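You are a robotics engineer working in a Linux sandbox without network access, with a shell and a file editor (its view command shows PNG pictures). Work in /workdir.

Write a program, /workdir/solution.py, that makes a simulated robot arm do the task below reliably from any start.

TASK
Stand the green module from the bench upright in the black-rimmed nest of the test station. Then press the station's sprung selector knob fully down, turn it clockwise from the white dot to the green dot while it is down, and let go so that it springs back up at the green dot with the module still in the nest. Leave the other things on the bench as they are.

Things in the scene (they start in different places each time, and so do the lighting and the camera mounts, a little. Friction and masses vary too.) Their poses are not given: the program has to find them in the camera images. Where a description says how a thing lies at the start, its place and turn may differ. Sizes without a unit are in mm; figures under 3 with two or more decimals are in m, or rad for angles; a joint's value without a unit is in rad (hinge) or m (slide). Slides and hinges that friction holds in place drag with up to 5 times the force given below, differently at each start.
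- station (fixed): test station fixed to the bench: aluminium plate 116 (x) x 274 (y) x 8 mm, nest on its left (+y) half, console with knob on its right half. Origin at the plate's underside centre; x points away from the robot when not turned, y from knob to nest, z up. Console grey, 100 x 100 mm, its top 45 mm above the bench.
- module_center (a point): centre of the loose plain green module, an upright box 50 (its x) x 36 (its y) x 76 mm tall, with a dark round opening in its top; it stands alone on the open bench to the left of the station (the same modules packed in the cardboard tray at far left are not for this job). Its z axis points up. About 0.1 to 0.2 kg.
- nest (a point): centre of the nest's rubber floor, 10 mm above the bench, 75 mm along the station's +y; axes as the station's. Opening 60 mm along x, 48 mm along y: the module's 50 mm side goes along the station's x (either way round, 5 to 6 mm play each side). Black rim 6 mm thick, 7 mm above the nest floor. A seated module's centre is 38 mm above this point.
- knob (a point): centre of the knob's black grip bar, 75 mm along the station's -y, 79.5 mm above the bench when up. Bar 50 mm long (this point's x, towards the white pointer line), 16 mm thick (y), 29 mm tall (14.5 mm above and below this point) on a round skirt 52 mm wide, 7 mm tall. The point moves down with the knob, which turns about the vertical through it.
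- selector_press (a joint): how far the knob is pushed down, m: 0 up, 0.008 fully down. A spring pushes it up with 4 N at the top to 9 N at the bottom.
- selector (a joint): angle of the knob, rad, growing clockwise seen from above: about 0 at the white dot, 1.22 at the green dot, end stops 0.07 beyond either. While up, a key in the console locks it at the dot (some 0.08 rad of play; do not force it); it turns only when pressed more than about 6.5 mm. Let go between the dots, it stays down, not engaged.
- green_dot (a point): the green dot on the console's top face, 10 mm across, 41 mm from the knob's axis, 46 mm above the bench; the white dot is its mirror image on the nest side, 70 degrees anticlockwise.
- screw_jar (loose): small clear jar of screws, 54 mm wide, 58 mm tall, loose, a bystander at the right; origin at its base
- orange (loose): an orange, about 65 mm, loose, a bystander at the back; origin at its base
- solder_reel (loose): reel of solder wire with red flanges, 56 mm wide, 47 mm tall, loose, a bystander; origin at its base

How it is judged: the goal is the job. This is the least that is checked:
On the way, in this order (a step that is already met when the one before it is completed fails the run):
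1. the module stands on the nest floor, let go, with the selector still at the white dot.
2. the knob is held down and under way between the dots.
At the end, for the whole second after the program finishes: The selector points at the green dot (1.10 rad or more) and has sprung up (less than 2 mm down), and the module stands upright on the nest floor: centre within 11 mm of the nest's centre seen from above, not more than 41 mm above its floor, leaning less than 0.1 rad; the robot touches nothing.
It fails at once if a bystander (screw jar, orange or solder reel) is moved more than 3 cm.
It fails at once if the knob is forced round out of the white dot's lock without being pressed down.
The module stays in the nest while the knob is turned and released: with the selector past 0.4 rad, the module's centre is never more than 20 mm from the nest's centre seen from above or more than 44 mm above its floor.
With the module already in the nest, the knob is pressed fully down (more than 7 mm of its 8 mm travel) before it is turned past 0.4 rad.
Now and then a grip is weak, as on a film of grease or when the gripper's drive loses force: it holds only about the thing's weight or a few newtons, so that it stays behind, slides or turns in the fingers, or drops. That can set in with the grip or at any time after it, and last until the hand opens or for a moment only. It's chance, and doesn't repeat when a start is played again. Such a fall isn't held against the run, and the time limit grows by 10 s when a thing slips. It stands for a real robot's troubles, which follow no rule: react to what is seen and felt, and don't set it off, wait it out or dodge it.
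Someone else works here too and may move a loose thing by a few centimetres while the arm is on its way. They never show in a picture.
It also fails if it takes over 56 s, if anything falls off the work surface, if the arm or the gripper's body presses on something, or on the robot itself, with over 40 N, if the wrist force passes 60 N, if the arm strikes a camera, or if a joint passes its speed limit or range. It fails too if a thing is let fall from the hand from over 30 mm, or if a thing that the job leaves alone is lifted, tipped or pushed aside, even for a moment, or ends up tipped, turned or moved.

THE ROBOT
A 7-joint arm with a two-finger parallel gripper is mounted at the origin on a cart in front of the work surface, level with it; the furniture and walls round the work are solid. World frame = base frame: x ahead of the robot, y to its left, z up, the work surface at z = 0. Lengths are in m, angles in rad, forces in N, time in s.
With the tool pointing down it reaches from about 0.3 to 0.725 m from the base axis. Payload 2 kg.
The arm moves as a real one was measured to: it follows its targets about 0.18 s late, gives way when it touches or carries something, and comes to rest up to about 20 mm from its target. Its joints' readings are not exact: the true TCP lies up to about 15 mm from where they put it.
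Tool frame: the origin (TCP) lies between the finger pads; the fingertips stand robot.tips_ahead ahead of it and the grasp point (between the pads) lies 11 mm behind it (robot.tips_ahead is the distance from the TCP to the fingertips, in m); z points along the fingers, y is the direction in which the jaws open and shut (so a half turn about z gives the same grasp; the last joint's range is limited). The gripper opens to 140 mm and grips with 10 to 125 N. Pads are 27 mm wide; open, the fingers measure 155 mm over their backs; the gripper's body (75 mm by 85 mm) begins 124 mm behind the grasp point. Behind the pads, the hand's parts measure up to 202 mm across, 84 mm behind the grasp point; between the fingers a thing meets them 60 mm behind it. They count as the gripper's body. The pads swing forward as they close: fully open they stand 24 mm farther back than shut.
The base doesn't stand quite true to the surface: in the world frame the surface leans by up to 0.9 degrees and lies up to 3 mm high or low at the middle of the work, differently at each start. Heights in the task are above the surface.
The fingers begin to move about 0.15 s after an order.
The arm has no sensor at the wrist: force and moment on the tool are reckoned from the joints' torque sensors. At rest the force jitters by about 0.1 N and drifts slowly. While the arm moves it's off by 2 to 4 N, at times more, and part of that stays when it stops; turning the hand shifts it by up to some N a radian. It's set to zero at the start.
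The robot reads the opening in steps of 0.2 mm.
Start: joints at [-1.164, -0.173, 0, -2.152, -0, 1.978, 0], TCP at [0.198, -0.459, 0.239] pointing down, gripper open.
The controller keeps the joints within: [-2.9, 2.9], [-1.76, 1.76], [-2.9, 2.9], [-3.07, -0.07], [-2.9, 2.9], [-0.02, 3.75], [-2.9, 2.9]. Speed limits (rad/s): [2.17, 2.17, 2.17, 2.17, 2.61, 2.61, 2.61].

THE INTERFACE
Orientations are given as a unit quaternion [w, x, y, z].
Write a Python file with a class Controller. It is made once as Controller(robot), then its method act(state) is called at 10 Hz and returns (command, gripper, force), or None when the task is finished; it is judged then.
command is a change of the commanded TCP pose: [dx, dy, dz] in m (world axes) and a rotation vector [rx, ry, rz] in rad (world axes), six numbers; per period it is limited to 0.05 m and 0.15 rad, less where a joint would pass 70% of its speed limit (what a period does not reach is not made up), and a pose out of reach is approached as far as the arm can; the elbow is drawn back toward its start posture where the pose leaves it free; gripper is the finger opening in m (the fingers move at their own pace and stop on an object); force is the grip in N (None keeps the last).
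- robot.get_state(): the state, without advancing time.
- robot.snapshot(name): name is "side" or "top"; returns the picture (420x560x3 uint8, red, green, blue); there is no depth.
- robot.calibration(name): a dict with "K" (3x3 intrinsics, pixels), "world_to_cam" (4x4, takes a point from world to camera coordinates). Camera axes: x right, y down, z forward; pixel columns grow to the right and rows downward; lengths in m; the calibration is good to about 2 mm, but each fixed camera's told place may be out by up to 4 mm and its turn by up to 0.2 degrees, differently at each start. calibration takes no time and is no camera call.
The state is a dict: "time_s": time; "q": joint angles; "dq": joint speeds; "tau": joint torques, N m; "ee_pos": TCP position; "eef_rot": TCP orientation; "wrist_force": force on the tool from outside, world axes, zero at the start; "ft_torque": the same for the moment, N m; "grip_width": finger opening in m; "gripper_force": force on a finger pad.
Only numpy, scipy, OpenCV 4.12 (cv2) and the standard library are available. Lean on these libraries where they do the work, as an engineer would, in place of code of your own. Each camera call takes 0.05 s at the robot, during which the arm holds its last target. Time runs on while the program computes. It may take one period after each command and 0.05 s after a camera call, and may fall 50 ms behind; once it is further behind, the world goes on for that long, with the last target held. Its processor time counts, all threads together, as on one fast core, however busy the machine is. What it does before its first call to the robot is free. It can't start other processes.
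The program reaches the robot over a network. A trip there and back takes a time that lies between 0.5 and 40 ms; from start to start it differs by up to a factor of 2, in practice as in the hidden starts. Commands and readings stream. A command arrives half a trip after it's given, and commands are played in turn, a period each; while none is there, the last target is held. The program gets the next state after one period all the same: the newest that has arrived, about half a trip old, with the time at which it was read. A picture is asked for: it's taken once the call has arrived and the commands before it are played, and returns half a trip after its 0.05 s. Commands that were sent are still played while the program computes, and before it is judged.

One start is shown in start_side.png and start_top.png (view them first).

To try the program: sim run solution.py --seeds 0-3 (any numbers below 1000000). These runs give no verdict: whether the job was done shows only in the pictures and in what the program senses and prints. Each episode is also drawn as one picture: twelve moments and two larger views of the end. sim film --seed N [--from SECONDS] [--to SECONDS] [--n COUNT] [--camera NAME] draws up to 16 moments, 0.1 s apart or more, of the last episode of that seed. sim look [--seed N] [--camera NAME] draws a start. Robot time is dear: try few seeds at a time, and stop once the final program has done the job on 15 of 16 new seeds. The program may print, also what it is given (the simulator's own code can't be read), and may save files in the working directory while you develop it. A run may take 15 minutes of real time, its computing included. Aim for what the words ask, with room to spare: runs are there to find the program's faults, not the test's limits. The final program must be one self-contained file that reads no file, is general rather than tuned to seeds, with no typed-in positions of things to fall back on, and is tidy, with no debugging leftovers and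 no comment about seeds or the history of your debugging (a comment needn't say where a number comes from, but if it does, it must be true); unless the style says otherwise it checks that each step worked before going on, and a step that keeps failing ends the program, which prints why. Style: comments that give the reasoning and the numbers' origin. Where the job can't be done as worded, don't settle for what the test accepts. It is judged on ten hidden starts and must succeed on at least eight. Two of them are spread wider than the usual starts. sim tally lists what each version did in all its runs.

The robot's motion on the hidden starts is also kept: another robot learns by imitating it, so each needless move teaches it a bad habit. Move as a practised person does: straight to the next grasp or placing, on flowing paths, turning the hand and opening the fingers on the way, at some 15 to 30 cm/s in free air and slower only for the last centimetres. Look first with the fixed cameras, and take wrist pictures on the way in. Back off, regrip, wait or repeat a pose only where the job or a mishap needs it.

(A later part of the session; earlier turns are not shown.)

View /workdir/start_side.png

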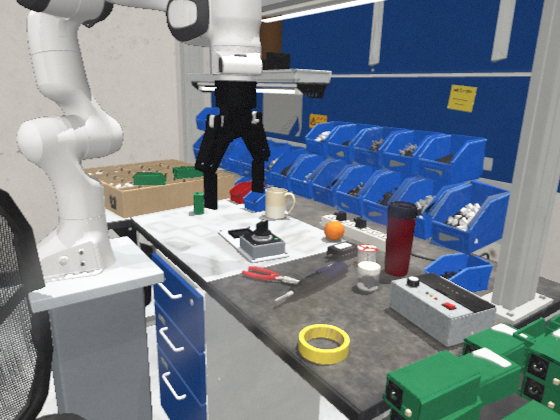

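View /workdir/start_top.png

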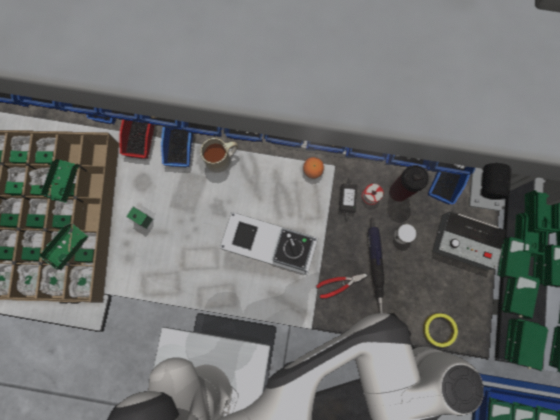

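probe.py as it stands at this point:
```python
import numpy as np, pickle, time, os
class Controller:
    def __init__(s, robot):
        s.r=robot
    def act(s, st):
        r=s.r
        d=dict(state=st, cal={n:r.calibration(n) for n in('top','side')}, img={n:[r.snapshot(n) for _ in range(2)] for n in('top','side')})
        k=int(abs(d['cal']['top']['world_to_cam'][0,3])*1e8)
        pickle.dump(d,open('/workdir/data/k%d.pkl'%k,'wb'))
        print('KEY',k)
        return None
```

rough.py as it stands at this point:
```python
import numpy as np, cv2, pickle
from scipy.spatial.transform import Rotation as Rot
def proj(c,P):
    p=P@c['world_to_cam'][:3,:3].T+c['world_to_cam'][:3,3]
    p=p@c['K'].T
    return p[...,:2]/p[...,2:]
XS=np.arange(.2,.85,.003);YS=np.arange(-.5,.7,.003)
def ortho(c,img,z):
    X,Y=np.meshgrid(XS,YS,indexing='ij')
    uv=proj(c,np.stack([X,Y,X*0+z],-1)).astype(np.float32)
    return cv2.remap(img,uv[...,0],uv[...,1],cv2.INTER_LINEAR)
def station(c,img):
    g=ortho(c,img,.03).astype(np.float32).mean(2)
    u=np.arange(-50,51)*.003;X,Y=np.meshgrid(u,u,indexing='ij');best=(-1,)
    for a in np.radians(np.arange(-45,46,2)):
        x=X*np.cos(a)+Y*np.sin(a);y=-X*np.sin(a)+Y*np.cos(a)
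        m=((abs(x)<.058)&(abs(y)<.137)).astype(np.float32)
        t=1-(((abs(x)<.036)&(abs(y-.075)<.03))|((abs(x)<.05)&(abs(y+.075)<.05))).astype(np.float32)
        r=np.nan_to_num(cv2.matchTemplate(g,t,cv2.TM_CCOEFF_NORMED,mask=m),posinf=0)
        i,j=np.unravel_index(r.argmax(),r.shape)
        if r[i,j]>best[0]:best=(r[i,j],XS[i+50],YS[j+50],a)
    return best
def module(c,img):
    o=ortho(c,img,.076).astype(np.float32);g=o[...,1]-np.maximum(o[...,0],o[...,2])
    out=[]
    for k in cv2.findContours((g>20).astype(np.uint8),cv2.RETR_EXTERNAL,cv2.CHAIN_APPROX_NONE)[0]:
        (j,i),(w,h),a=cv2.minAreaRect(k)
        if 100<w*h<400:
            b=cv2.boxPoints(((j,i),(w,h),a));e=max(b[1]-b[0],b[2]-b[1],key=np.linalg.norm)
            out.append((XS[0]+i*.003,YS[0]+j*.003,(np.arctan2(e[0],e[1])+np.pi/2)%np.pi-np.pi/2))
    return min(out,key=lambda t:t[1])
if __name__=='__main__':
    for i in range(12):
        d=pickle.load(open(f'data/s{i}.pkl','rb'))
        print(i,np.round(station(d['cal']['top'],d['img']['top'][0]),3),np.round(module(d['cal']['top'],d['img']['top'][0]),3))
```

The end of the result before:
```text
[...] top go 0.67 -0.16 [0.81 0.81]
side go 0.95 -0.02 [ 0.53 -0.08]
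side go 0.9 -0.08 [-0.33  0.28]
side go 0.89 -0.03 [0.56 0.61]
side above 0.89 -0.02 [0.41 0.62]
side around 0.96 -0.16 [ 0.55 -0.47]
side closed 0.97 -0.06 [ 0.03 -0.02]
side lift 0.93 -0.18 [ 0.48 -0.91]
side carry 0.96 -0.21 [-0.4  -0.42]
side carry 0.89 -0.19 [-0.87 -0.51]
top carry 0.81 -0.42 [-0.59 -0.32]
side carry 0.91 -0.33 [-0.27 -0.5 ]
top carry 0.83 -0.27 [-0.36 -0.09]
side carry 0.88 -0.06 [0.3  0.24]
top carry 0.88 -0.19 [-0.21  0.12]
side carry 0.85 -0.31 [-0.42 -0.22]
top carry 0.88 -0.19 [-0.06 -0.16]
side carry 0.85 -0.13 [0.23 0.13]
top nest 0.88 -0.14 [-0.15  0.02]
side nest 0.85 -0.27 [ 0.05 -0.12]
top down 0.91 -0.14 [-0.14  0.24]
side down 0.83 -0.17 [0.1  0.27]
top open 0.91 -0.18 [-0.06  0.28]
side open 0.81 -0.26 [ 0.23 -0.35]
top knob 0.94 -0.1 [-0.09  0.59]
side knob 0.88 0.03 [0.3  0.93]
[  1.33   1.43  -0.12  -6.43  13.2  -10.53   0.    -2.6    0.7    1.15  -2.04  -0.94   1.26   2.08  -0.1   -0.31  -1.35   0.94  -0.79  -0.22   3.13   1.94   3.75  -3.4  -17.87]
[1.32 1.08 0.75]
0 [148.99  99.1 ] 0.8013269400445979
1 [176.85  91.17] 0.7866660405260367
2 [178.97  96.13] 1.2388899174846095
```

```bash
cd /workdir; cat > solution.py <<'E'
"""Stand the green module in the station's nest, then press and turn the selector.

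The nest leaves 5 mm of play, while the arm's readings are out by up to 15 mm and
each camera by up to 8 mm. So arm and cameras are calibrated against each other on
the way to the module: the side camera watches the fingers, the top camera the dark
cap on the wrist, and both see the station. One least-squares fit over all these
sightings (World) puts hand and station in one frame, whose z is the height above
the bench.

Units are m, rad, N and s. Sizes come from the task's description unless a comment
says otherwise.
"""
import itertools
from collections import deque, namedtuple

import cv2
import numpy as np
from scipy.linalg import cholesky
from scipy.optimize import approx_fprime, least_squares
from scipy.spatial.transform import Rotation

cv2.setNumThreads(1)  # all threads' time counts, and the pictures are small


# ---------------------------------------------------------------- geometry

def pose(position=(0, 0, 0), rotvec=(0, 0, 0)):
    T = np.eye(4)
    T[:3, :3] = cv2.Rodrigues(np.array(rotvec, float))[0]
    T[:3, 3] = position
    return T


def heading(T):
    return np.arctan2(T[1, 0], T[0, 0])


def half_turn_near(angle, near):
    """The angle, give or take half turns, that is closest to `near`."""
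    return near + (angle - near + np.pi / 2) % np.pi - np.pi / 2


def apply(T, points):
    return np.asarray(points) @ T[:3, :3].T + T[:3, 3]


def project(P, points):
    p = apply(P, points)
    return p[..., :2] / p[..., 2:]


def box(x, y, z):
    return np.array(list(itertools.product(x, y, z)), float)


def ring(centre, radius):
    a = np.linspace(0, 2 * np.pi, 40, endpoint=False)
    return centre + radius * np.c_[np.cos(a), np.sin(a), 0 * a]


# The station, as convex shapes in its own frame.
NEST_Y, KNOB_Y = 0.075, -0.075
NEST_FLOOR, RIM_TOP, SKIRT_TOP, BAR_TOP = 0.010, 0.017, 0.065, 0.094
KNOB_TRAVEL, BAR_THICKNESS = 0.008, 0.016
DOT_ANGLE = 0.61  # the dots lie this far to either side of the station's x
NEST = box((-0.036, 0.036), (NEST_Y - 0.03, NEST_Y + 0.03), (0.008, RIM_TOP))
# In the pictures the console's corners are rounded and a collar lies under the skirt.
CONSOLE = np.vstack([box((-a, a), (KNOB_Y - b, KNOB_Y + b), (0.008, 0.045))
                     for a, b in ((0.05, 0.046), (0.046, 0.05))])
KNOB_ROOM = np.vstack([ring((0, KNOB_Y, 0.045), 0.033), ring((0, KNOB_Y, BAR_TOP), 0.026)])
GREEN_DOT = np.array([0.041 * np.cos(DOT_ANGLE), KNOB_Y - 0.041 * np.sin(DOT_ANGLE), 0.046])

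MODULE_HALF = np.array([0.025, 0.018, 0.038])
MODULE = box(*[(-h, h) for h in MODULE_HALF])
SEATED = np.array([0, NEST_Y, NEST_FLOOR + MODULE_HALF[2]])

# The arm has a Franka Panda's geometry: rows of (a, d, sin alpha). With this TCP
# distance they reproduce the pose that the robot reports.
LINKS = [(0, 0.333, 0), (0, 0, -1), (0, 0.316, 1), (0.0825, 0, 1),
         (-0.0825, 0.384, -1), (0, 0, 1), (0.088, 0, 1)]
TCP = pose((0, 0, 0.3429))
WRIST_CAP = ring((0, 0, -0.417), 0.0335)  # tool frame; fitted to top pictures
PAD_WIDTH, PAD_THICKNESS = 0.026, 0.007   # as the pads show in side pictures


def forward_kinematics(q):
    T = np.eye(4)
    for (a, d, s), ct, st in zip(LINKS, np.cos(q), np.sin(q)):
        c = 1 - abs(s)
        T = T @ [[ct, -st, 0, a], [st * c, ct * c, -s, -s * d], [st * s, ct * s, c, c * d], [0, 0, 0, 1]]
    return T @ TCP


def finger_shapes(width, tips_ahead):
    """The two pads, and rough boxes round the links behind them, in the tool frame."""
    # A link of 100 mm, swinging from just inside straight, gives the stated 24 mm setback.
    tip = tips_ahead - 0.1 * (1 - np.sqrt(1 - (width / 0.2 - 0.05) ** 2))
    half = width / 2
    pads = [box((-PAD_WIDTH / 2, PAD_WIDTH / 2), (s * half, s * (half + PAD_THICKNESS)), (tip - 0.05, tip))
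            for s in (-1, 1)]
    links = [box((-0.02, 0.02), (s * (half - 0.005), s * (half + 0.03)), (tip - 0.15, tip - 0.045))
             for s in (-1, 1)]
    return pads, links


# ---------------------------------------------------------------- outlines in pictures

def sample(image, pixels):
    pixels = np.asarray(pixels, np.float32)
    return cv2.remap(image, pixels[..., 0], pixels[..., 1], cv2.INTER_LINEAR, borderMode=cv2.BORDER_REPLICATE)


def hull_sides(shape):
    """Start, run and outward normal of each side of a projected shape's hull."""
    start = shape[cv2.convexHull(shape.astype(np.float32), returnPoints=False)[:, 0]]
    along = np.vstack([start[1:], start[:1]]) - start
    return start, along, along[:, ::-1] * [1, -1] / np.hypot(*along.T)[:, None]


def outside(shape, pixels):
    """How far each pixel lies outside a projected shape (negative inside)."""
    start, _, normal = hull_sides(shape)
    return (pixels @ normal.T - (start * normal).sum(1)).max(1)


def outline(shapes, hiding):
    """Points a pixel apart, with normals, where the shapes stand against free background."""
    pixels, normals = [], []
    for shape in shapes:
        start, along, normal = hull_sides(shape)
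        ends = np.r_[0, np.hypot(*along.T).cumsum()]
        at = np.interp(np.arange(0.5, ends[-1]), ends, np.arange(len(ends)))
        side = at.astype(int)
        p, n = start[side] + along[side] * (at - side)[:, None], normal[side]
        free = np.ones(len(p), bool)
        for other in [*shapes, *hiding]:
            if other is not shape:
                free &= outside(other, p + 1.5 * n) > 0.8
        pixels.append(p[free])
        normals.append(n[free])
    return np.vstack(pixels), np.vstack(normals)


def edge_contrast(image, pixels, normals):
    """How much darker it is inside an outline than outside, as a ratio that saturates at 1."""
    level = np.log(np.maximum.reduce(cv2.split(image)) + np.float32(10))
    return np.tanh(sample(level, pixels + normals) - sample(level, pixels - normals)).mean(-1)


def match_outline(image, pixels, normals, reach):
    """Shift (and its covariance) that lays an outline on a dark thing, or None."""
    if len(pixels) < 12:
        return None
    shifts = np.array(list(itertools.product(range(-reach, reach + 1), repeat=2)), float)
    coarse = shifts[edge_contrast(image, pixels + shifts[:, None], normals).argmax()]
    # Refine on the steepest rise along each normal. Dark things come out about 0.3 px
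    # small in these cameras, so a swell of the outline is fitted along with the shift.
    grey = cv2.cvtColor(image, cv2.COLOR_RGB2GRAY).astype(np.float32)
    depth = np.linspace(-2, 2, 17)
    rows = np.c_[normals, np.ones(len(pixels))]
    fit = guess = np.r_[coarse, -0.3]
    prior = np.diag([1e-3, 1e-3, 4.0])
    for _ in range(2):
        profile = sample(grey, (pixels + fit[:2])[:, None] + (depth + fit[2])[:, None] * normals[:, None])
        rise = np.diff(profile)
        rise = np.maximum(rise - 0.3 * rise.max(1, keepdims=True), 1e-6)
        offset = rise @ (depth[1:] + depth[:-1]) / 2 / rise.sum(1) + rows @ fit
        clear = profile[:, -7:].max(1) - profile[:, 0] > 15
        for _ in range(4):
            weight = clear / (1 + ((offset - rows @ fit) / 0.8) ** 2)
            information = rows.T * weight @ rows + prior
            fit = np.linalg.solve(information, rows.T @ (weight * offset) + prior @ guess)
    if weight.mean() < 0.7:  # too much of the outline is hidden or misplaced
        return None
    return fit[:2], 0.7 ** 2 * np.linalg.inv(information)[:2, :2]


def green_spot(image, near):
    """Centre of the small green spot within 4 px of a pixel, or None."""
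    patch = cv2.getRectSubPix(image, (9, 9), tuple(np.round(near))) @ [-0.5, 1, -0.5]
    patch -= np.median(patch)
    if patch.max() < 20:
        return None
    m = cv2.moments(np.maximum(patch - 0.25 * patch.max(), 0))
    return np.round(near) - 4 + [m["m10"] / m["m00"], m["m01"] / m["m00"]]


def greenness(image):
    """Green's lead over red and blue as a share, so that shade matters little."""
    r, g, b = cv2.split(image.astype(np.float32))
    return np.maximum(g - np.maximum(r, b), 0) / (g + 15)


GREEN = 0.1  # the module's greenness is above this, that of grey things below
CELL = 0.003  # about one pixel of the top camera
BENCH_GRID = np.stack(np.meshgrid(np.arange(0.15, 0.85, CELL), np.arange(-0.5, 0.6, CELL), indexing="ij"), -1)


def plan_view(image, P, height):
    """The top picture resampled over all that the arm reaches, at a given height."""
    return sample(image, project(P, np.dstack([BENCH_GRID, np.full(BENCH_GRID.shape[:2], height)])))


def search_station(image, P):
    """Rough pose of the station: two dark patches on a bright plate. None if absent."""
    grey = cv2.pyrDown(cv2.cvtColor(plan_view(image, P, 0.03), cv2.COLOR_RGB2GRAY)).astype(np.float32)
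    half = 25
    X, Y = np.mgrid[-half:half + 1, -half:half + 1] * 2 * CELL
    found = []
    for yaw in np.radians(np.arange(-60, 61, 3)):
        x, y = abs(X * np.cos(yaw) + Y * np.sin(yaw)), Y * np.cos(yaw) - X * np.sin(yaw)
        plate = (x < 0.058) & (abs(y) < 0.137)
        dark = (x < 0.036) & (abs(y - NEST_Y) < 0.03) | (x < 0.05) & (abs(y - KNOB_Y) < 0.05)
        score = cv2.matchTemplate(grey, np.float32(~dark), cv2.TM_CCOEFF_NORMED, mask=np.float32(plate))
        _, best, _, (j, i) = cv2.minMaxLoc(np.where(score <= 1, score, 0))  # flat areas give no number
        found.append((best, yaw, *BENCH_GRID[2 * (i + half), 2 * (j + half)]))
    best, yaw, x, y = max(found)
    return pose((x, y, 0), (0, 0, yaw)) if best > 0.6 else None


def search_module(image, P, near):
    """Rough place of the module-sized green blob closest to a point. None if absent."""
    mask = np.uint8(greenness(plan_view(image, P, MODULE_HALF[2])) > GREEN)
    _, _, stats, centres = cv2.connectedComponentsWithStats(mask)
    # The top is 18 cm2 and the largest face 38 cm2; a slanting view adds some side.
    places = [BENCH_GRID[round(i), round(j)] for (j, i), area in zip(centres, stats[:, cv2.CC_STAT_AREA])
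              if 10e-4 < area * CELL ** 2 < 65e-4]
    return min(places, key=lambda p: np.linalg.norm(p - near), default=None)


# The module's green edge in one picture, with the projection from the frame it is fitted in.
View = namedtuple("View", "P edge")


def module_view(image, P, centre, hiding):
    """Edge of the green near a point, less the parts where known shapes cut it off."""
    half, zoom = 28, 3
    middle = np.round(project(P, centre))
    green = greenness(cv2.getRectSubPix(image, (2 * half + 1,) * 2, tuple(middle)))
    if (green > GREEN).sum() < 25:
        return None
    level = 0.45 * np.median(green[green > GREEN])
    mask = np.uint8(cv2.resize(green, None, fx=zoom, fy=zoom) > level)
    pieces = [(c[::zoom, 0] + 0.5) / zoom - 0.5 - half
              for c in cv2.findContours(mask, cv2.RETR_EXTERNAL, cv2.CHAIN_APPROX_NONE)[0]
              if cv2.contourArea(c) > 20 * zoom ** 2]  # larger than the green dot
    pieces = [p[abs(p).max(1) < half] for p in pieces if np.hypot(*p.mean(0)) < 20]
    if not pieces:
        return None
    # The tray's modules may show in a corner: keep the closest piece and its neighbours.
    main = min((p.mean(0) for p in pieces), key=np.linalg.norm)
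    edge = middle + np.vstack([p for p in pieces if np.linalg.norm(p.mean(0) - main) < 14])
    for shape in hiding:
        edge = edge[outside(project(P, shape), edge) > 1.5]
    return View(P, edge) if len(edge) >= 15 else None


def misfit(view, module):
    return outside(project(view.P @ module, MODULE), view.edge)


def contradicts(view, module):
    """Hiding only takes green away, so green outside the outline means a wrong pose."""
    return (misfit(view, module) > 1.3).mean() > 0.12


def fit_module(views, guess, spread):
    """Fit the module's pose to views; returns (cost, pose).

    spread: how far the guess may be out along and about its own axes (0 holds one fixed).
    """
    axes = np.diag(spread)[np.flatnonzero(spread)]

    def moved(x):
        return guess @ pose(*np.split(x @ axes, 2))

    def residuals(x):
        module = moved(x)
        r = np.concatenate([misfit(view, module) for view in views])
        # An edge inside the outline may be that of something in front, so it soon stops counting.
        knee = np.where(r > 0, 2.0, 0.6)
        return np.r_[np.sign(r) * knee * np.sqrt(np.log1p((r / knee) ** 2)), x]

    fit = least_squares(residuals, np.zeros(len(axes)), ftol=1e-3, max_nfev=20)
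    return fit.cost, moved(fit.x)


def fit_standing(views, guess, any_turn):
    """Pose of the module standing near a guess."""
    turns = np.arange(4) * np.pi / 4 if any_turn else [0]
    fits = [fit_module(views, guess @ pose(rotvec=(0, 0, turn)), (0.02, 0.02, 0.003, 0, 0, 0.3)) for turn in turns]
    # A partial view may fit several turns, so the guess stands unless clearly beaten.
    return min(fits, key=lambda fit: fit[0] + 1.5 * (fit is not fits[0]))[1]


# ---------------------------------------------------------------- calibration

class World:
    """Joint estimate of the errors in joints, cameras, bench and station."""
    JOINTS, BENCH, STATION = slice(0, 7), slice(19, 22), slice(22, 25)
    CAMERA = {"top": slice(7, 13), "side": slice(13, 19)}
    # Standard deviations before any sighting, sized to the stated tolerances.
    SPREAD = np.r_[[0.006] * 4, [0.01] * 3, ([0.0025] * 3 + [0.002] * 3) * 2,
                   0.002, 0.008, 0.008, 0.02, 0.02, 0.1]

    def __init__(self, robot):
        self.calibrations = {name: robot.calibration(name) for name in self.CAMERA}
        self.station_guess = None
        self.error = np.zeros(len(self.SPREAD))
        self.rows, self.values = [], []

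    def part(self, which, error):
        return (self.error if error is None else error)[which]

    def bench(self, error):
        """The bench in the robot's frame; it leans about the middle of the arm's reach."""
        height, *lean = self.part(self.BENCH, error)
        return pose((0.5, 0, height), (*lean, 0)) @ pose((-0.5, 0, 0))

    def camera(self, name, error=None):
        told, e = self.calibrations[name], self.part(self.CAMERA[name], error)
        return told["K"] @ (pose(e[:3], e[3:]) @ told["world_to_cam"] @ self.bench(error))[:3]

    def station(self, error=None):
        x, y, yaw = self.part(self.STATION, error)
        return self.station_guess @ pose((x, y, 0), (0, 0, yaw))

    def hand(self, q, error=None):
        return np.linalg.solve(self.bench(error), forward_kinematics(q + self.part(self.JOINTS, error)))

    def learn(self, name, frame, point, pixel, covariance):
        """Take in that a point of frame(error) was seen at a pixel, and solve again."""
        def predict(error):
            return project(self.camera(name, error) @ frame(error), point)

        # The errors are small, so each sighting is linearised just once.
        whiten = cholesky(np.linalg.inv(covariance))
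        J = approx_fprime(self.error, predict, 1e-6)
        self.rows.extend(whiten @ J)
        self.values.extend(whiten @ (pixel - predict(self.error) + J @ self.error))
        A, b, weight = np.array(self.rows), np.array(self.values), 1.0
        for _ in range(5):  # reweighting keeps a false match from pulling the rest along
            self.error = np.linalg.solve(A.T * weight @ A + np.diag(self.SPREAD ** -2), A.T @ (weight * b))
            weight = 1 / (1 + ((A @ self.error - b) / 2.5) ** 2)

    def sight(self, name, image, frame, shapes, hiding, reach, noise=0.2):
        """Look for dark shapes within `reach` px of where they should be; True if found."""
        P = self.camera(name) @ frame(self.error)
        edges = outline([project(P, s) for s in shapes], [project(P, s) for s in hiding])
        found = match_outline(image, *edges, reach)
        if found:
            middle = np.vstack(shapes).mean(0)
            self.learn(name, frame, middle, project(P, middle) + found[0], found[1] + noise ** 2 * np.eye(2))
        return bool(found)

    def sight_station(self, name, image):
        """Returns how many of nest, console and green dot were found."""
        found = self.sight(name, image, self.station, [NEST], [CONSOLE, KNOB_ROOM], 4)
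        # Shadows blur the grey console's edge, so it counts for less.
        found += self.sight(name, image, self.station, [CONSOLE], [NEST, KNOB_ROOM], 3, noise=0.5)
        dot = green_spot(image, project(self.camera(name) @ self.station(), GREEN_DOT))
        if dot is not None:
            self.learn(name, self.station, GREEN_DOT, dot, 0.25 ** 2 * np.eye(2))
        return found + (dot is not None)


# ---------------------------------------------------------------- motion

PERIOD = 0.1
UP = np.array([0, 0, 1.0, 0, 0])


def tool_pose(place):
    """Tool frame for a place (x, y, z, yaw, pitch about the jaws' axis); pitch 0 points down."""
    return pose(place[:3], (0, 0, place[3])) @ pose(rotvec=(np.pi, 0, 0)) @ pose(rotvec=(0, place[4], 0))


def travel_time(change):
    """Time for a stroke: 20 cm/s or 0.8 rad/s on average, so about 30 cm/s at its peak."""
    return max(np.hypot(np.linalg.norm(change[:3]) / 0.2, 0.6), abs(change[3:]).max() / 0.8)


class Path:
    """The wanted place of the hand as a sum of smooth strokes; overlapping them rounds the corners."""
    # In logged motions a command shows in the readings between 0.2 and 0.4 s after it is given.
    LAGS = np.array([0.2, 0.3, 0.4])
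    # Share of the error (x, y, z, three turns) made up per period. Friction leaves the arm
    # short of its target; with this lag, much more than 0.2 would overshoot. Directions in
    # which the hand is held by something are left alone, or force would build up.
    FREE = np.array([0.2, 0.2, 0.2, 0.1, 0.1, 0.12])
    LANDING = FREE * [1, 1, 0, 1, 1, 1]
    HELD = FREE * 0

    def __init__(self, place, time):
        self.origin, self.now = place, place
        self.time = self.end = time
        self.strokes = []
        self.sent = deque([(time, *place)], maxlen=8)
        self.owed = np.zeros(6)
        self.gain = self.FREE

    @property
    def goal(self):
        return self.origin + sum(change for change, _, _ in self.strokes)

    @property
    def remaining(self):
        return self.end - self.time

    def add(self, change, duration, delay=0.0):
        self.strokes.append((np.asarray(change), self.time + delay, duration))
        self.end = max(self.end, self.time + delay + duration)

    def steer(self, goal):
        """Bend the path under way to a new goal."""
        change = goal - self.goal
        if np.linalg.norm(change[:3]) < 0.005 and abs(change[3:]).max() < 0.1:
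            self.strokes.append((change, self.time, 0.3))  # a trim; the arrival time stands
        else:
            self.add(change, max(self.remaining, travel_time(change)))

    def halt(self):
        self.origin, self.strokes, self.end = self.now, [], self.time

    def command(self, hand):
        """The next period's command, given the hand's true pose."""
        times, *places = np.array(self.sent).T
        due = tool_pose([np.interp(self.time - self.LAGS, times, p).mean() for p in places])
        place = self.origin + sum(
            change * (1 - np.cos(np.pi * np.clip((self.time + PERIOD - start) / duration, 0, 1))) / 2
            for change, start, duration in self.strokes)
        self.owed += self.step(tool_pose(self.now), tool_pose(place)) + self.gain * self.step(hand, due)
        self.now = place
        self.sent.append((self.time, *place))
        # Stay inside the robot's limits per period, and make up the rest in the next.
        excess = max(1, np.linalg.norm(self.owed[:3]) / 0.045, np.linalg.norm(self.owed[3:]) / 0.145)
        command = self.owed / excess
        self.owed -= command
        return command

    @staticmethod
    def step(a, b):
        return np.r_[b[:3, 3] - a[:3, 3], Rotation.from_matrix(b[:3, :3] @ a[:3, :3].T).as_rotvec()]


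# ---------------------------------------------------------------- the job

TRIES = 4
GRIP_FORCE = 40        # many times the module's weight (2 N) and the knob's spring (9 N)
GRASP_BELOW = 0.004    # TCP under the module's centre: the pads cover its centre of mass
JAW_MARGIN = 0.036     # opening beyond a thing's width, both sides together
HOVER = 0.13           # TCP height at which the fingertips pass well over module and knob
CARRY = 0.016          # module's underside above the rim: clears it, and a fall stays short
PRESS_FORCE = 18       # twice the spring's 9 N, as the force reading is some 4 N out in motion

Picture = namedtuple("Picture", "name image q width")


class Stuck(Exception):
    """The job can't go on; the message says why."""


class Controller:
    """The steps are generators: each `yield` lets one period pass."""

    def __init__(self, robot):
        self.robot = robot
        self.world = World(robot)
        self.state = self.path = self.opening = None
        self.module = None    # the module's pose while it stands free
        self.views = {}       # per camera, the best view of it since it last moved
        self.in_hand = None   # its pose in the tool frame while it is held
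        self.jaw_turn = 0.0   # the hand's turn against it: 0 grips its 36 mm, pi/2 its 50 mm
        self.hand_seen = set()
        self.last_picture = 0.0
        self.job = self.run()

    def act(self, state):
        self.update(state)
        try:
            next(self.job)
        except StopIteration:
            return None
        except Stuck as reason:
            print(f"Stopped: {reason}.")
            return None
        return self.path.command(self.hand), self.opening, GRIP_FORCE

    def run(self):
        self.survey()
        yield from self.seat_module()
        yield from self.set_selector()
        print("Done: the module is in the nest and the selector is up at the green dot.")

    # ------------------------------------------------------------ senses

    def update(self, state):
        self.state = state
        if self.path:
            self.path.time = state["time_s"]

    @property
    def hand(self):
        return self.world.hand(self.state["q"])

    @property
    def push(self):
        """Upward force on the tool."""
        return self.state["wrist_force"][2]

    @property
    def miss(self):
        """From the hand to the path's goal."""
        return self.path.goal[:3] - self.hand[:3, 3]

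    @property
    def module_width(self):
        return 2 * MODULE_HALF[0 if self.jaw_turn else 1]

    def picture_due(self, interval):
        return self.state["time_s"] - self.last_picture > interval - PERIOD / 2

    def photograph(self, name):
        before = self.robot.get_state()
        image = self.robot.snapshot(name)
        self.update(self.robot.get_state())
        self.last_picture = self.state["time_s"]
        # The picture shows the start of the call's 0.05 s; at speed that matters.
        q = before["q"] + before["dq"] * (self.last_picture - 0.05 - before["time_s"])
        return Picture(name, image, q, before["grip_width"])

    def calibrate(self, picture):
        """Refine the calibration from where the hand shows in a picture."""
        def frame(error):
            return self.world.hand(picture.q, error)

        if picture.name == "side":
            if abs(picture.width - self.state["grip_width"]) > 0.001:
                return  # moving fingers can't be placed
            shapes, hiding = finger_shapes(picture.width, self.robot.tips_ahead)
        else:
            P = self.world.camera("top") @ frame(None)
            ray = np.linalg.solve(P[:, :3], apply(P, WRIST_CAP.mean(0)))
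            if np.hypot(*ray[:2]) > 0.5 * ray[2]:
                return  # seen at a slant, the cap's dome hides its far edge
            shapes, hiding = [WRIST_CAP], []
        reach = 3 if picture.name in self.hand_seen else 12
        if self.world.sight(picture.name, picture.image, frame, shapes, hiding, reach):
            self.hand_seen.add(picture.name)

    def look(self, name):
        picture = self.photograph(name)
        self.calibrate(picture)
        return picture

    def view_of(self, picture, module):
        hand, station = self.world.hand(picture.q), self.world.station()
        pads, links = finger_shapes(picture.width, self.robot.tips_ahead)
        hiding = [apply(hand, s) for s in pads + links] + [apply(station, s) for s in (CONSOLE, KNOB_ROOM)]
        return module_view(picture.image, self.world.camera(picture.name), module[:3, 3], hiding)

    def survey(self):
        """Find the station and the module before the arm moves."""
        top, side = self.photograph("top"), self.photograph("side")
        self.world.station_guess = search_station(top.image, self.world.camera("top"))
        if self.world.station_guess is None or self.world.sight_station("top", top.image) < 1:
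            raise Stuck("the station isn't in the top picture")
        self.world.sight_station("side", side.image)
        self.calibrate(side)
        # The tray's modules lie farther from the nest than the loose one.
        self.find_module(top, apply(self.world.station(), SEATED)[:2])
        self.update(self.robot.get_state())
        self.path = Path(np.r_[self.hand[:3, 3], heading(self.hand), 0], self.state["time_s"])

    def find_module(self, top, near):
        place = search_module(top.image, self.world.camera("top"), near)
        view = None if place is None else self.view_of(top, pose((*place, MODULE_HALF[2])))
        if view is None:
            raise Stuck("the module isn't in the top picture")
        self.views = {"top": view}
        self.module = fit_standing([view], pose((*place, MODULE_HALF[2])), any_turn=True)

    def follow_module(self, name):
        """Look at the standing module again; True if it has been moved."""
        view = self.view_of(self.look(name), self.module)
        if view is None:
            return False
        before = self.module
        moved = contradicts(view, before)
        if moved:
            other = "top" if name == "side" else "side"
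            fresh = {name: view, other: self.view_of(self.look(other), before)}
            self.views = {n: v for n, v in fresh.items() if v}
        elif name == "side" or name not in self.views or (
                (misfit(view, before) > -1).sum() > 0.9 * (misfit(self.views[name], before) > -1).sum()):
            self.views[name] = view  # a top view half hidden by the arm doesn't replace a clear one
        self.module = fit_standing(self.views.values(), before, any_turn=moved)
        return moved and np.linalg.norm((self.module - before)[:2, 3]) > 0.008

    # ------------------------------------------------------------ small motions

    def wait(self, seconds, until=lambda: False):
        end = self.path.time + seconds - PERIOD / 2
        while self.path.time < end and not until():
            yield

    def close_on(self, width):
        """Close the fingers; True if they stop on a thing of that width."""
        self.opening = 0.0
        yield from self.wait(0.2)
        self.path.gain = Path.HELD
        yield from self.wait(0.7, until=lambda: self.state["grip_width"] < width + 0.001)
        yield
        return abs(self.state["grip_width"] - width) < 0.004

    # ------------------------------------------------------------ the module

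    def seat_module(self):
        yield from self.reach_module()
        if not (yield from self.close_on(self.module_width)):
            raise Stuck("grasp")
        self.note_grip()
        if not (yield from self.carry()):
            raise Stuck("carry")
        if not (yield from self.lower()):
            raise Stuck("lower")
        yield from self.release()

    def grasp_place(self):
        # Of the two equal grasps, take the one that has less to turn on the way to the nest.
        near = self.path.goal[3] if self.path.strokes else heading(self.world.station()) + self.jaw_turn - 0.2
        yaw = half_turn_near(heading(self.module) + self.jaw_turn, near)
        return np.r_[self.module[:3, 3], yaw, 0] - GRASP_BELOW * UP

    def reach_module(self):
        """Bring the open fingers round the module, watching that it stays put."""
        path, cameras = self.path, itertools.cycle(["side", "top"])

        def above():
            return self.grasp_place() * (1 - UP) + HOVER * UP

        self.opening = self.module_width + JAW_MARGIN
        for _ in range(TRIES):
            path.steer(above())
            while path.remaining > 0.3:
                yield
                if self.picture_due(0.4):
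                    self.follow_module(next(cameras))
                    path.steer(above())
            path.add(self.grasp_place() - path.goal, 1.2)
            last_looks, rest = ["top", "side"], self.push
            while path.remaining > -1:
                yield
                # Look once more while there is still room to stop above the module.
                if last_looks and path.remaining < 0.9:
                    if self.follow_module(last_looks.pop(0)):
                        break
                    path.steer(self.grasp_place())
                if self.push - rest > 10:
                    break
                if np.linalg.norm(self.miss) < 0.006:
                    return
            print("The module isn't where it was; aiming again.")
            path.halt()
            path.add((HOVER - path.goal[2]) * UP, 0.4)
            yield from self.wait(0.7, until=lambda: self.hand[2, 3] > HOVER - 0.03)
        raise Stuck("the fingers can't get round the module")

    def note_grip(self):
        """The closing jaws have centred and squared the module; along the pads it stayed put."""
        x, _, z = np.linalg.solve(self.hand, self.module)[:3, 3]
        self.in_hand = pose((x, 0, z), (np.pi, 0, 0)) @ pose(rotvec=(0, 0, -self.jaw_turn))
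        self.held_views = deque(maxlen=4)
        self.gripped_at = self.in_hand

    def follow_held_module(self):
        """Measure how the module sits in the fingers; False if it has slipped."""
        picture = self.look("side")
        hand = self.world.hand(picture.q)
        view = self.view_of(picture, hand @ self.in_hand)
        if view is None:
            return True
        view = View(view.P @ hand, view.edge)
        # Between flat pads it can slide two ways and turn about the jaws' axis.
        slide, turn = (0.015, 0.2) if contradicts(view, self.gripped_at) else (0.003, 0.01)
        spread = (0, slide, slide, turn, 0, 0) if self.jaw_turn else (slide, 0, slide, 0, turn, 0)
        if contradicts(view, self.in_hand):
            self.held_views.clear()
        self.held_views.append(view)
        _, self.in_hand = fit_module(self.held_views, self.gripped_at, spread)
        slip = Path.step(self.gripped_at, self.in_hand)
        return slip[2] < 0.008 and abs(slip[4]) < 0.15

    def nest_place(self, underside):
        """Where the hand holds the module upright over the nest with its underside at a height."""
        station = self.world.station()
        yaw = half_turn_near(heading(station) + self.jaw_turn, self.jaw_turn)
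        pitch = np.arcsin(self.in_hand[0, 2])
        centre = apply(station, (0, NEST_Y, underside + MODULE_HALF[2]))
        return np.r_[centre - apply(tool_pose([0, 0, 0, yaw, pitch]), self.in_hand[:3, 3]), yaw, pitch]

    def holding(self):
        return abs(self.state["grip_width"] - self.module_width) < 0.004

    def carry(self):
        """Lift the module and bring it just above the nest in one arc; False if it slips."""
        path = self.path
        path.gain = Path.FREE
        change = self.nest_place(RIM_TOP + CARRY) - path.goal
        path.add(change * UP, 0.5)
        path.add(change * (1 - UP), travel_time(change) + 0.2, delay=0.3)
        path.add(-CARRY / 2 * UP, 0.6, delay=path.remaining - 0.3)
        cameras = itertools.cycle(["side", "side", "top"])
        yield from self.wait(0.5)
        while path.remaining > 0.05 or (path.remaining > -1.5 and np.hypot(*self.miss[:2]) > 0.002):
            yield
            if not self.holding():
                return False
            if self.picture_due(0.3):
                if next(cameras) == "top":
                    self.look("top")
                elif not self.follow_held_module():
                    return False
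                path.steer(self.nest_place(RIM_TOP + CARRY / 2))
        return True

    def underside(self):
        return apply(self.hand @ self.in_hand, MODULE)[:, 2].min()

    def touch_down(self, lowest):
        """Sink at 3 cm/s until the module bears on something, or would be below a height."""
        self.path.gain = Path.LANDING
        rest = self.push
        for _ in range(25):
            if self.push - rest > 4.5 or self.underside() < lowest - 0.004:
                break
            self.path.add(-0.003 * UP, PERIOD)
            yield
        self.path.gain = Path.HELD

    def lower(self):
        yield from self.touch_down(NEST_FLOOR)
        return self.underside() < (NEST_FLOOR + RIM_TOP) / 2

    def release(self):
        self.opening = self.module_width + JAW_MARGIN
        self.path.add(-self.miss[2] * UP, 0.2)
        yield from self.wait(0.6, until=lambda: self.state["grip_width"] > self.module_width + 0.002)

    # ------------------------------------------------------------ the knob

    def knob_place(self, angle):
        station = self.world.station()
        height = SKIRT_TOP + 0.002 + self.robot.tips_ahead
        return np.r_[apply(station, (0, KNOB_Y, height)), heading(station) + DOT_ANGLE - angle, 0]

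    def set_selector(self):
        path = self.path
        path.gain = Path.FREE
        path.add((HOVER - path.goal[2]) * UP, 0.8)
        change = (self.knob_place(0) - path.goal) * (1 - UP)
        path.add(change, travel_time(change) + 0.1, delay=0.5)
        yield from self.wait(0.9)
        self.look("side")
        self.opening = BAR_THICKNESS + JAW_MARGIN
        yield from self.wait(path.remaining - 0.2)
        self.look("top")
        path.add(self.knob_place(0) - path.goal, 0.9)
        yield from self.wait(0.4)
        self.look("side")
        path.steer(self.knob_place(0))
        yield from self.wait(2, until=lambda: path.remaining < 0 and np.linalg.norm(self.miss) < 0.003)
        rest = self.push
        if not (yield from self.close_on(BAR_THICKNESS)):
            raise Stuck("bar")
        top = self.hand[2, 3]
        path.add(-(KNOB_TRAVEL + PRESS_FORCE / 900) * UP, 0.6)
        yield from self.wait(0.8)
        for _ in range(15):
            if self.push - rest > PRESS_FORCE - 3 and top - self.hand[2, 3] > 0.006:
                break
            path.add(-0.0015 * UP, PERIOD)
            yield
        path.add([0, 0, 0, -2 * DOT_ANGLE - 0.05, 0], 1.5)
        yield from self.wait(1.9)
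        path.add(-self.miss[2] * UP, 0.4)
        yield from self.wait(0.2)
        self.opening = BAR_THICKNESS + JAW_MARGIN
        yield from self.wait(0.2)
        path.add((HOVER - path.goal[2]) * UP, 0.7)
        yield from self.wait(1.0)
        self.look("side")
E
cat > wrap.txt <<'E'

import pickle, time as _t
_C=Controller
class Controller(_C):
    def __init__(s,r):
        s.log=[];s.pics=[];s.fin=False;s.extra=0;super().__init__(r)
    def where(s):
        g=s.job;n=[]
        while g is not None and hasattr(g,'gi_code'): n.append(g.gi_code.co_name);g=g.gi_yieldfrom
        return '/'.join(n[1:])
    def photograph(s,n):
        p=super().photograph(n);s.pics.append(dict(t=s.state['time_s'],p=tuple(p),err=s.world.error.copy(),module=s.module,in_hand=s.in_hand,ph=s.log[-1]['ph'] if s.log else ''));return p
    def act(s,st):
        if not s.fin:
            t=_t.process_time();c=super().act(st);t=_t.process_time()-t
            if s.path: s.log.append(dict(st=s.state,hand=s.hand,now=s.path.now,goal=s.path.goal,ph=s.where(),cpu=t,module=s.module,in_hand=s.in_hand,station=s.world.station(),c=c))
            if c is not None: return s.fault(c)
            s.fin=True
        if s.extra<PEEK:
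            s.extra+=1;return np.array([-.003,-.025,.004,0,0,0])*(s.extra<8),s.opening,None
        if PEEK: s.photograph('top');s.photograph('side')
        k=int(abs(s.world.calibrations['top']['world_to_cam'][0,3])*1e8);print('KEY',k)
        pickle.dump(dict(cal=s.world.calibrations,log=s.log,pics=s.pics,err=s.world.error,guess=s.world.station_guess,res=np.array(s.world.rows)@s.world.error-s.world.values),open('/workdir/data/k%d.pkl'%k,'wb'))
    def fault(s,c): return c
E
cat > go.sh <<'E'
# usage: go.sh seeds peek [faultfile]
(cat solution.py; echo "PEEK=$2"; cat wrap.txt $3) > dev.py
sim run dev.py --seeds $1 > o.txt; grep -v -e KEY -e printed: o.txt | sed 's/(forces smoothed.*limit)//'
awk '/^seed/{s=$2; sub(":","",s)} /KEY/{print "mv data/k"$2".pkl data/r"s".pkl"}' o.txt | sh
E
cat > lg.py <<'E'
import pickle,sys
from solution import *
np.set_printoptions(precision=1,suppress=True,linewidth=220,floatmode='fixed')
d=pickle.load(open(f'data/r{sys.argv[1]}.pkl','rb'));a,b=(map(float,sys.argv[2:4]) if len(sys.argv)>2 else (0,99))
for l in d['log']:
    st=l['st']
    if not a<=st['time_s']<=b: continue
    e=Path.step(tool_pose(l['goal']),l['hand'])*1e3
    m=np.r_[l['module'][:3,3]*1e3,np.degrees(heading(l['module']))] if l['in_hand'] is None or 'reach_m' in l['ph'] else np.r_[l['in_hand'][:3,3],l['in_hand'][0,2]]*1e3
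    print('%.2f'%st['time_s'],l['ph'][-22:],'z%.1f'%(l['hand'][2,3]*1e3),e[:3],e[3:].astype(int),'F',st['wrist_force'],'%.2f w%.1f %.0f'%(st['ft_torque'][2],st['grip_width']*1e3,st['gripper_force']),m if 'sel' not in l['ph'] else '','%d'%(l['cpu']*1e3))
E
cat > t3.py <<'E'
from solution import *
import pickle,time
class R:
    tips_ahead=.008
    def __init__(s,d):s.d=d
    def calibration(s,n):return s.d['cal'][n]
    def get_state(s):return s.d['state']
    def snapshot(s,n):return s.d['img'][n][0]
np.set_printoptions(precision=1,suppress=True,linewidth=220)
if __name__=='__main__':
  for i in range(12):
    c=Controller(R(pickle.load(open(f'data/s{i}.pkl','rb'))));t=time.time();c.survey();t=time.time()-t
    m=c.module;mv=c.follow_module('side')
    print(i,round(t,2),len(c.world.rows),m[:3,3]*1e3,np.degrees(heading(m)).round(1),mv,(c.module-m)[:3,3]*1e3,np.degrees(heading(c.module)).round(1),[(n,misfit(v,c.module).mean().round(2).item(),misfit(v,c.module).std().round(2).item()) for n,v in c.views.items()])
E
python3 t3.py
```

```text
0 0.2 16 [488.5 153.   37.5] 53.2 False [-1.5 -0.1  2.5] 54.5 [('top', -0.49, 0.64), ('side', -0.25, 0.38)]
1 0.19 16 [521.4 166.7  37.4] -28.9 False [ 0.1  0.1 -0.3] -29.3 [('top', -0.51, 0.47), ('side', -0.59, 0.29)]
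2 0.18 16 [528.3 229.3  37.3] 2.5 False [-5.   0.3  2.8] -3.0 [('top', -1.03, 0.96), ('side', -0.64, 0.29)]
3 0.2 16 [487.3 325.6  37.5] 76.7 False [ 1.1 -0.5 -0.1] 76.6 [('top', -0.83, 0.96), ('side', -0.27, 0.4)]
4 0.2 16 [533.6 318.9  37.7] 54.1 False [-1.3  1.7  0.1] 48.5 [('side', 0.05, 0.3), ('top', -1.01, 1.04)]
5 0.2 16 [511.5 184.8  37.4] 142.2 False [-4.  -1.1  1.8] 149.7 [('top', -0.77, 0.77), ('side', -0.32, 0.45)]
6 0.2 16 [450.7 317.4  37.4] -19.4 False [-0.2 -0.9  0.1] -23.5 [('top', -1.85, 2.05), ('side', -0.68, 0.36)]
7 0.19 16 [452.4 275.1  37.5] -0.3 False [-0.7 -0.1  1.1] -9.3 [('top', -0.87, 1.29), ('side', -0.43, 0.36)]
8 0.21 16 [435.5 283.8  37.3] -18.1 False [ 0.8  2.7 -0.4] -23.1 [('top', -0.74, 0.72), ('side', -0.49, 0.29)]
9 0.2 16 [543.9 213.9  37.4] 101.0 False [-0.4  6.8 -1.7] 95.4 [('top', -0.92, 0.94), ('side', -0.38, 0.27)]
10 0.2 16 [535.7 267.5  37.3] -9.5 False [-1.4  0.1  2.1] -12.9 [('top', -0.83, 0.96), ('side', -0.24, 0.27)]
11 0.21 16 [473.8 269.1  37.5] 77.3 False [ 0.3  0.5 -0.7] 79.3 [('top', -0.92, 0.93), ('side', -0.14, 0.41)]
```

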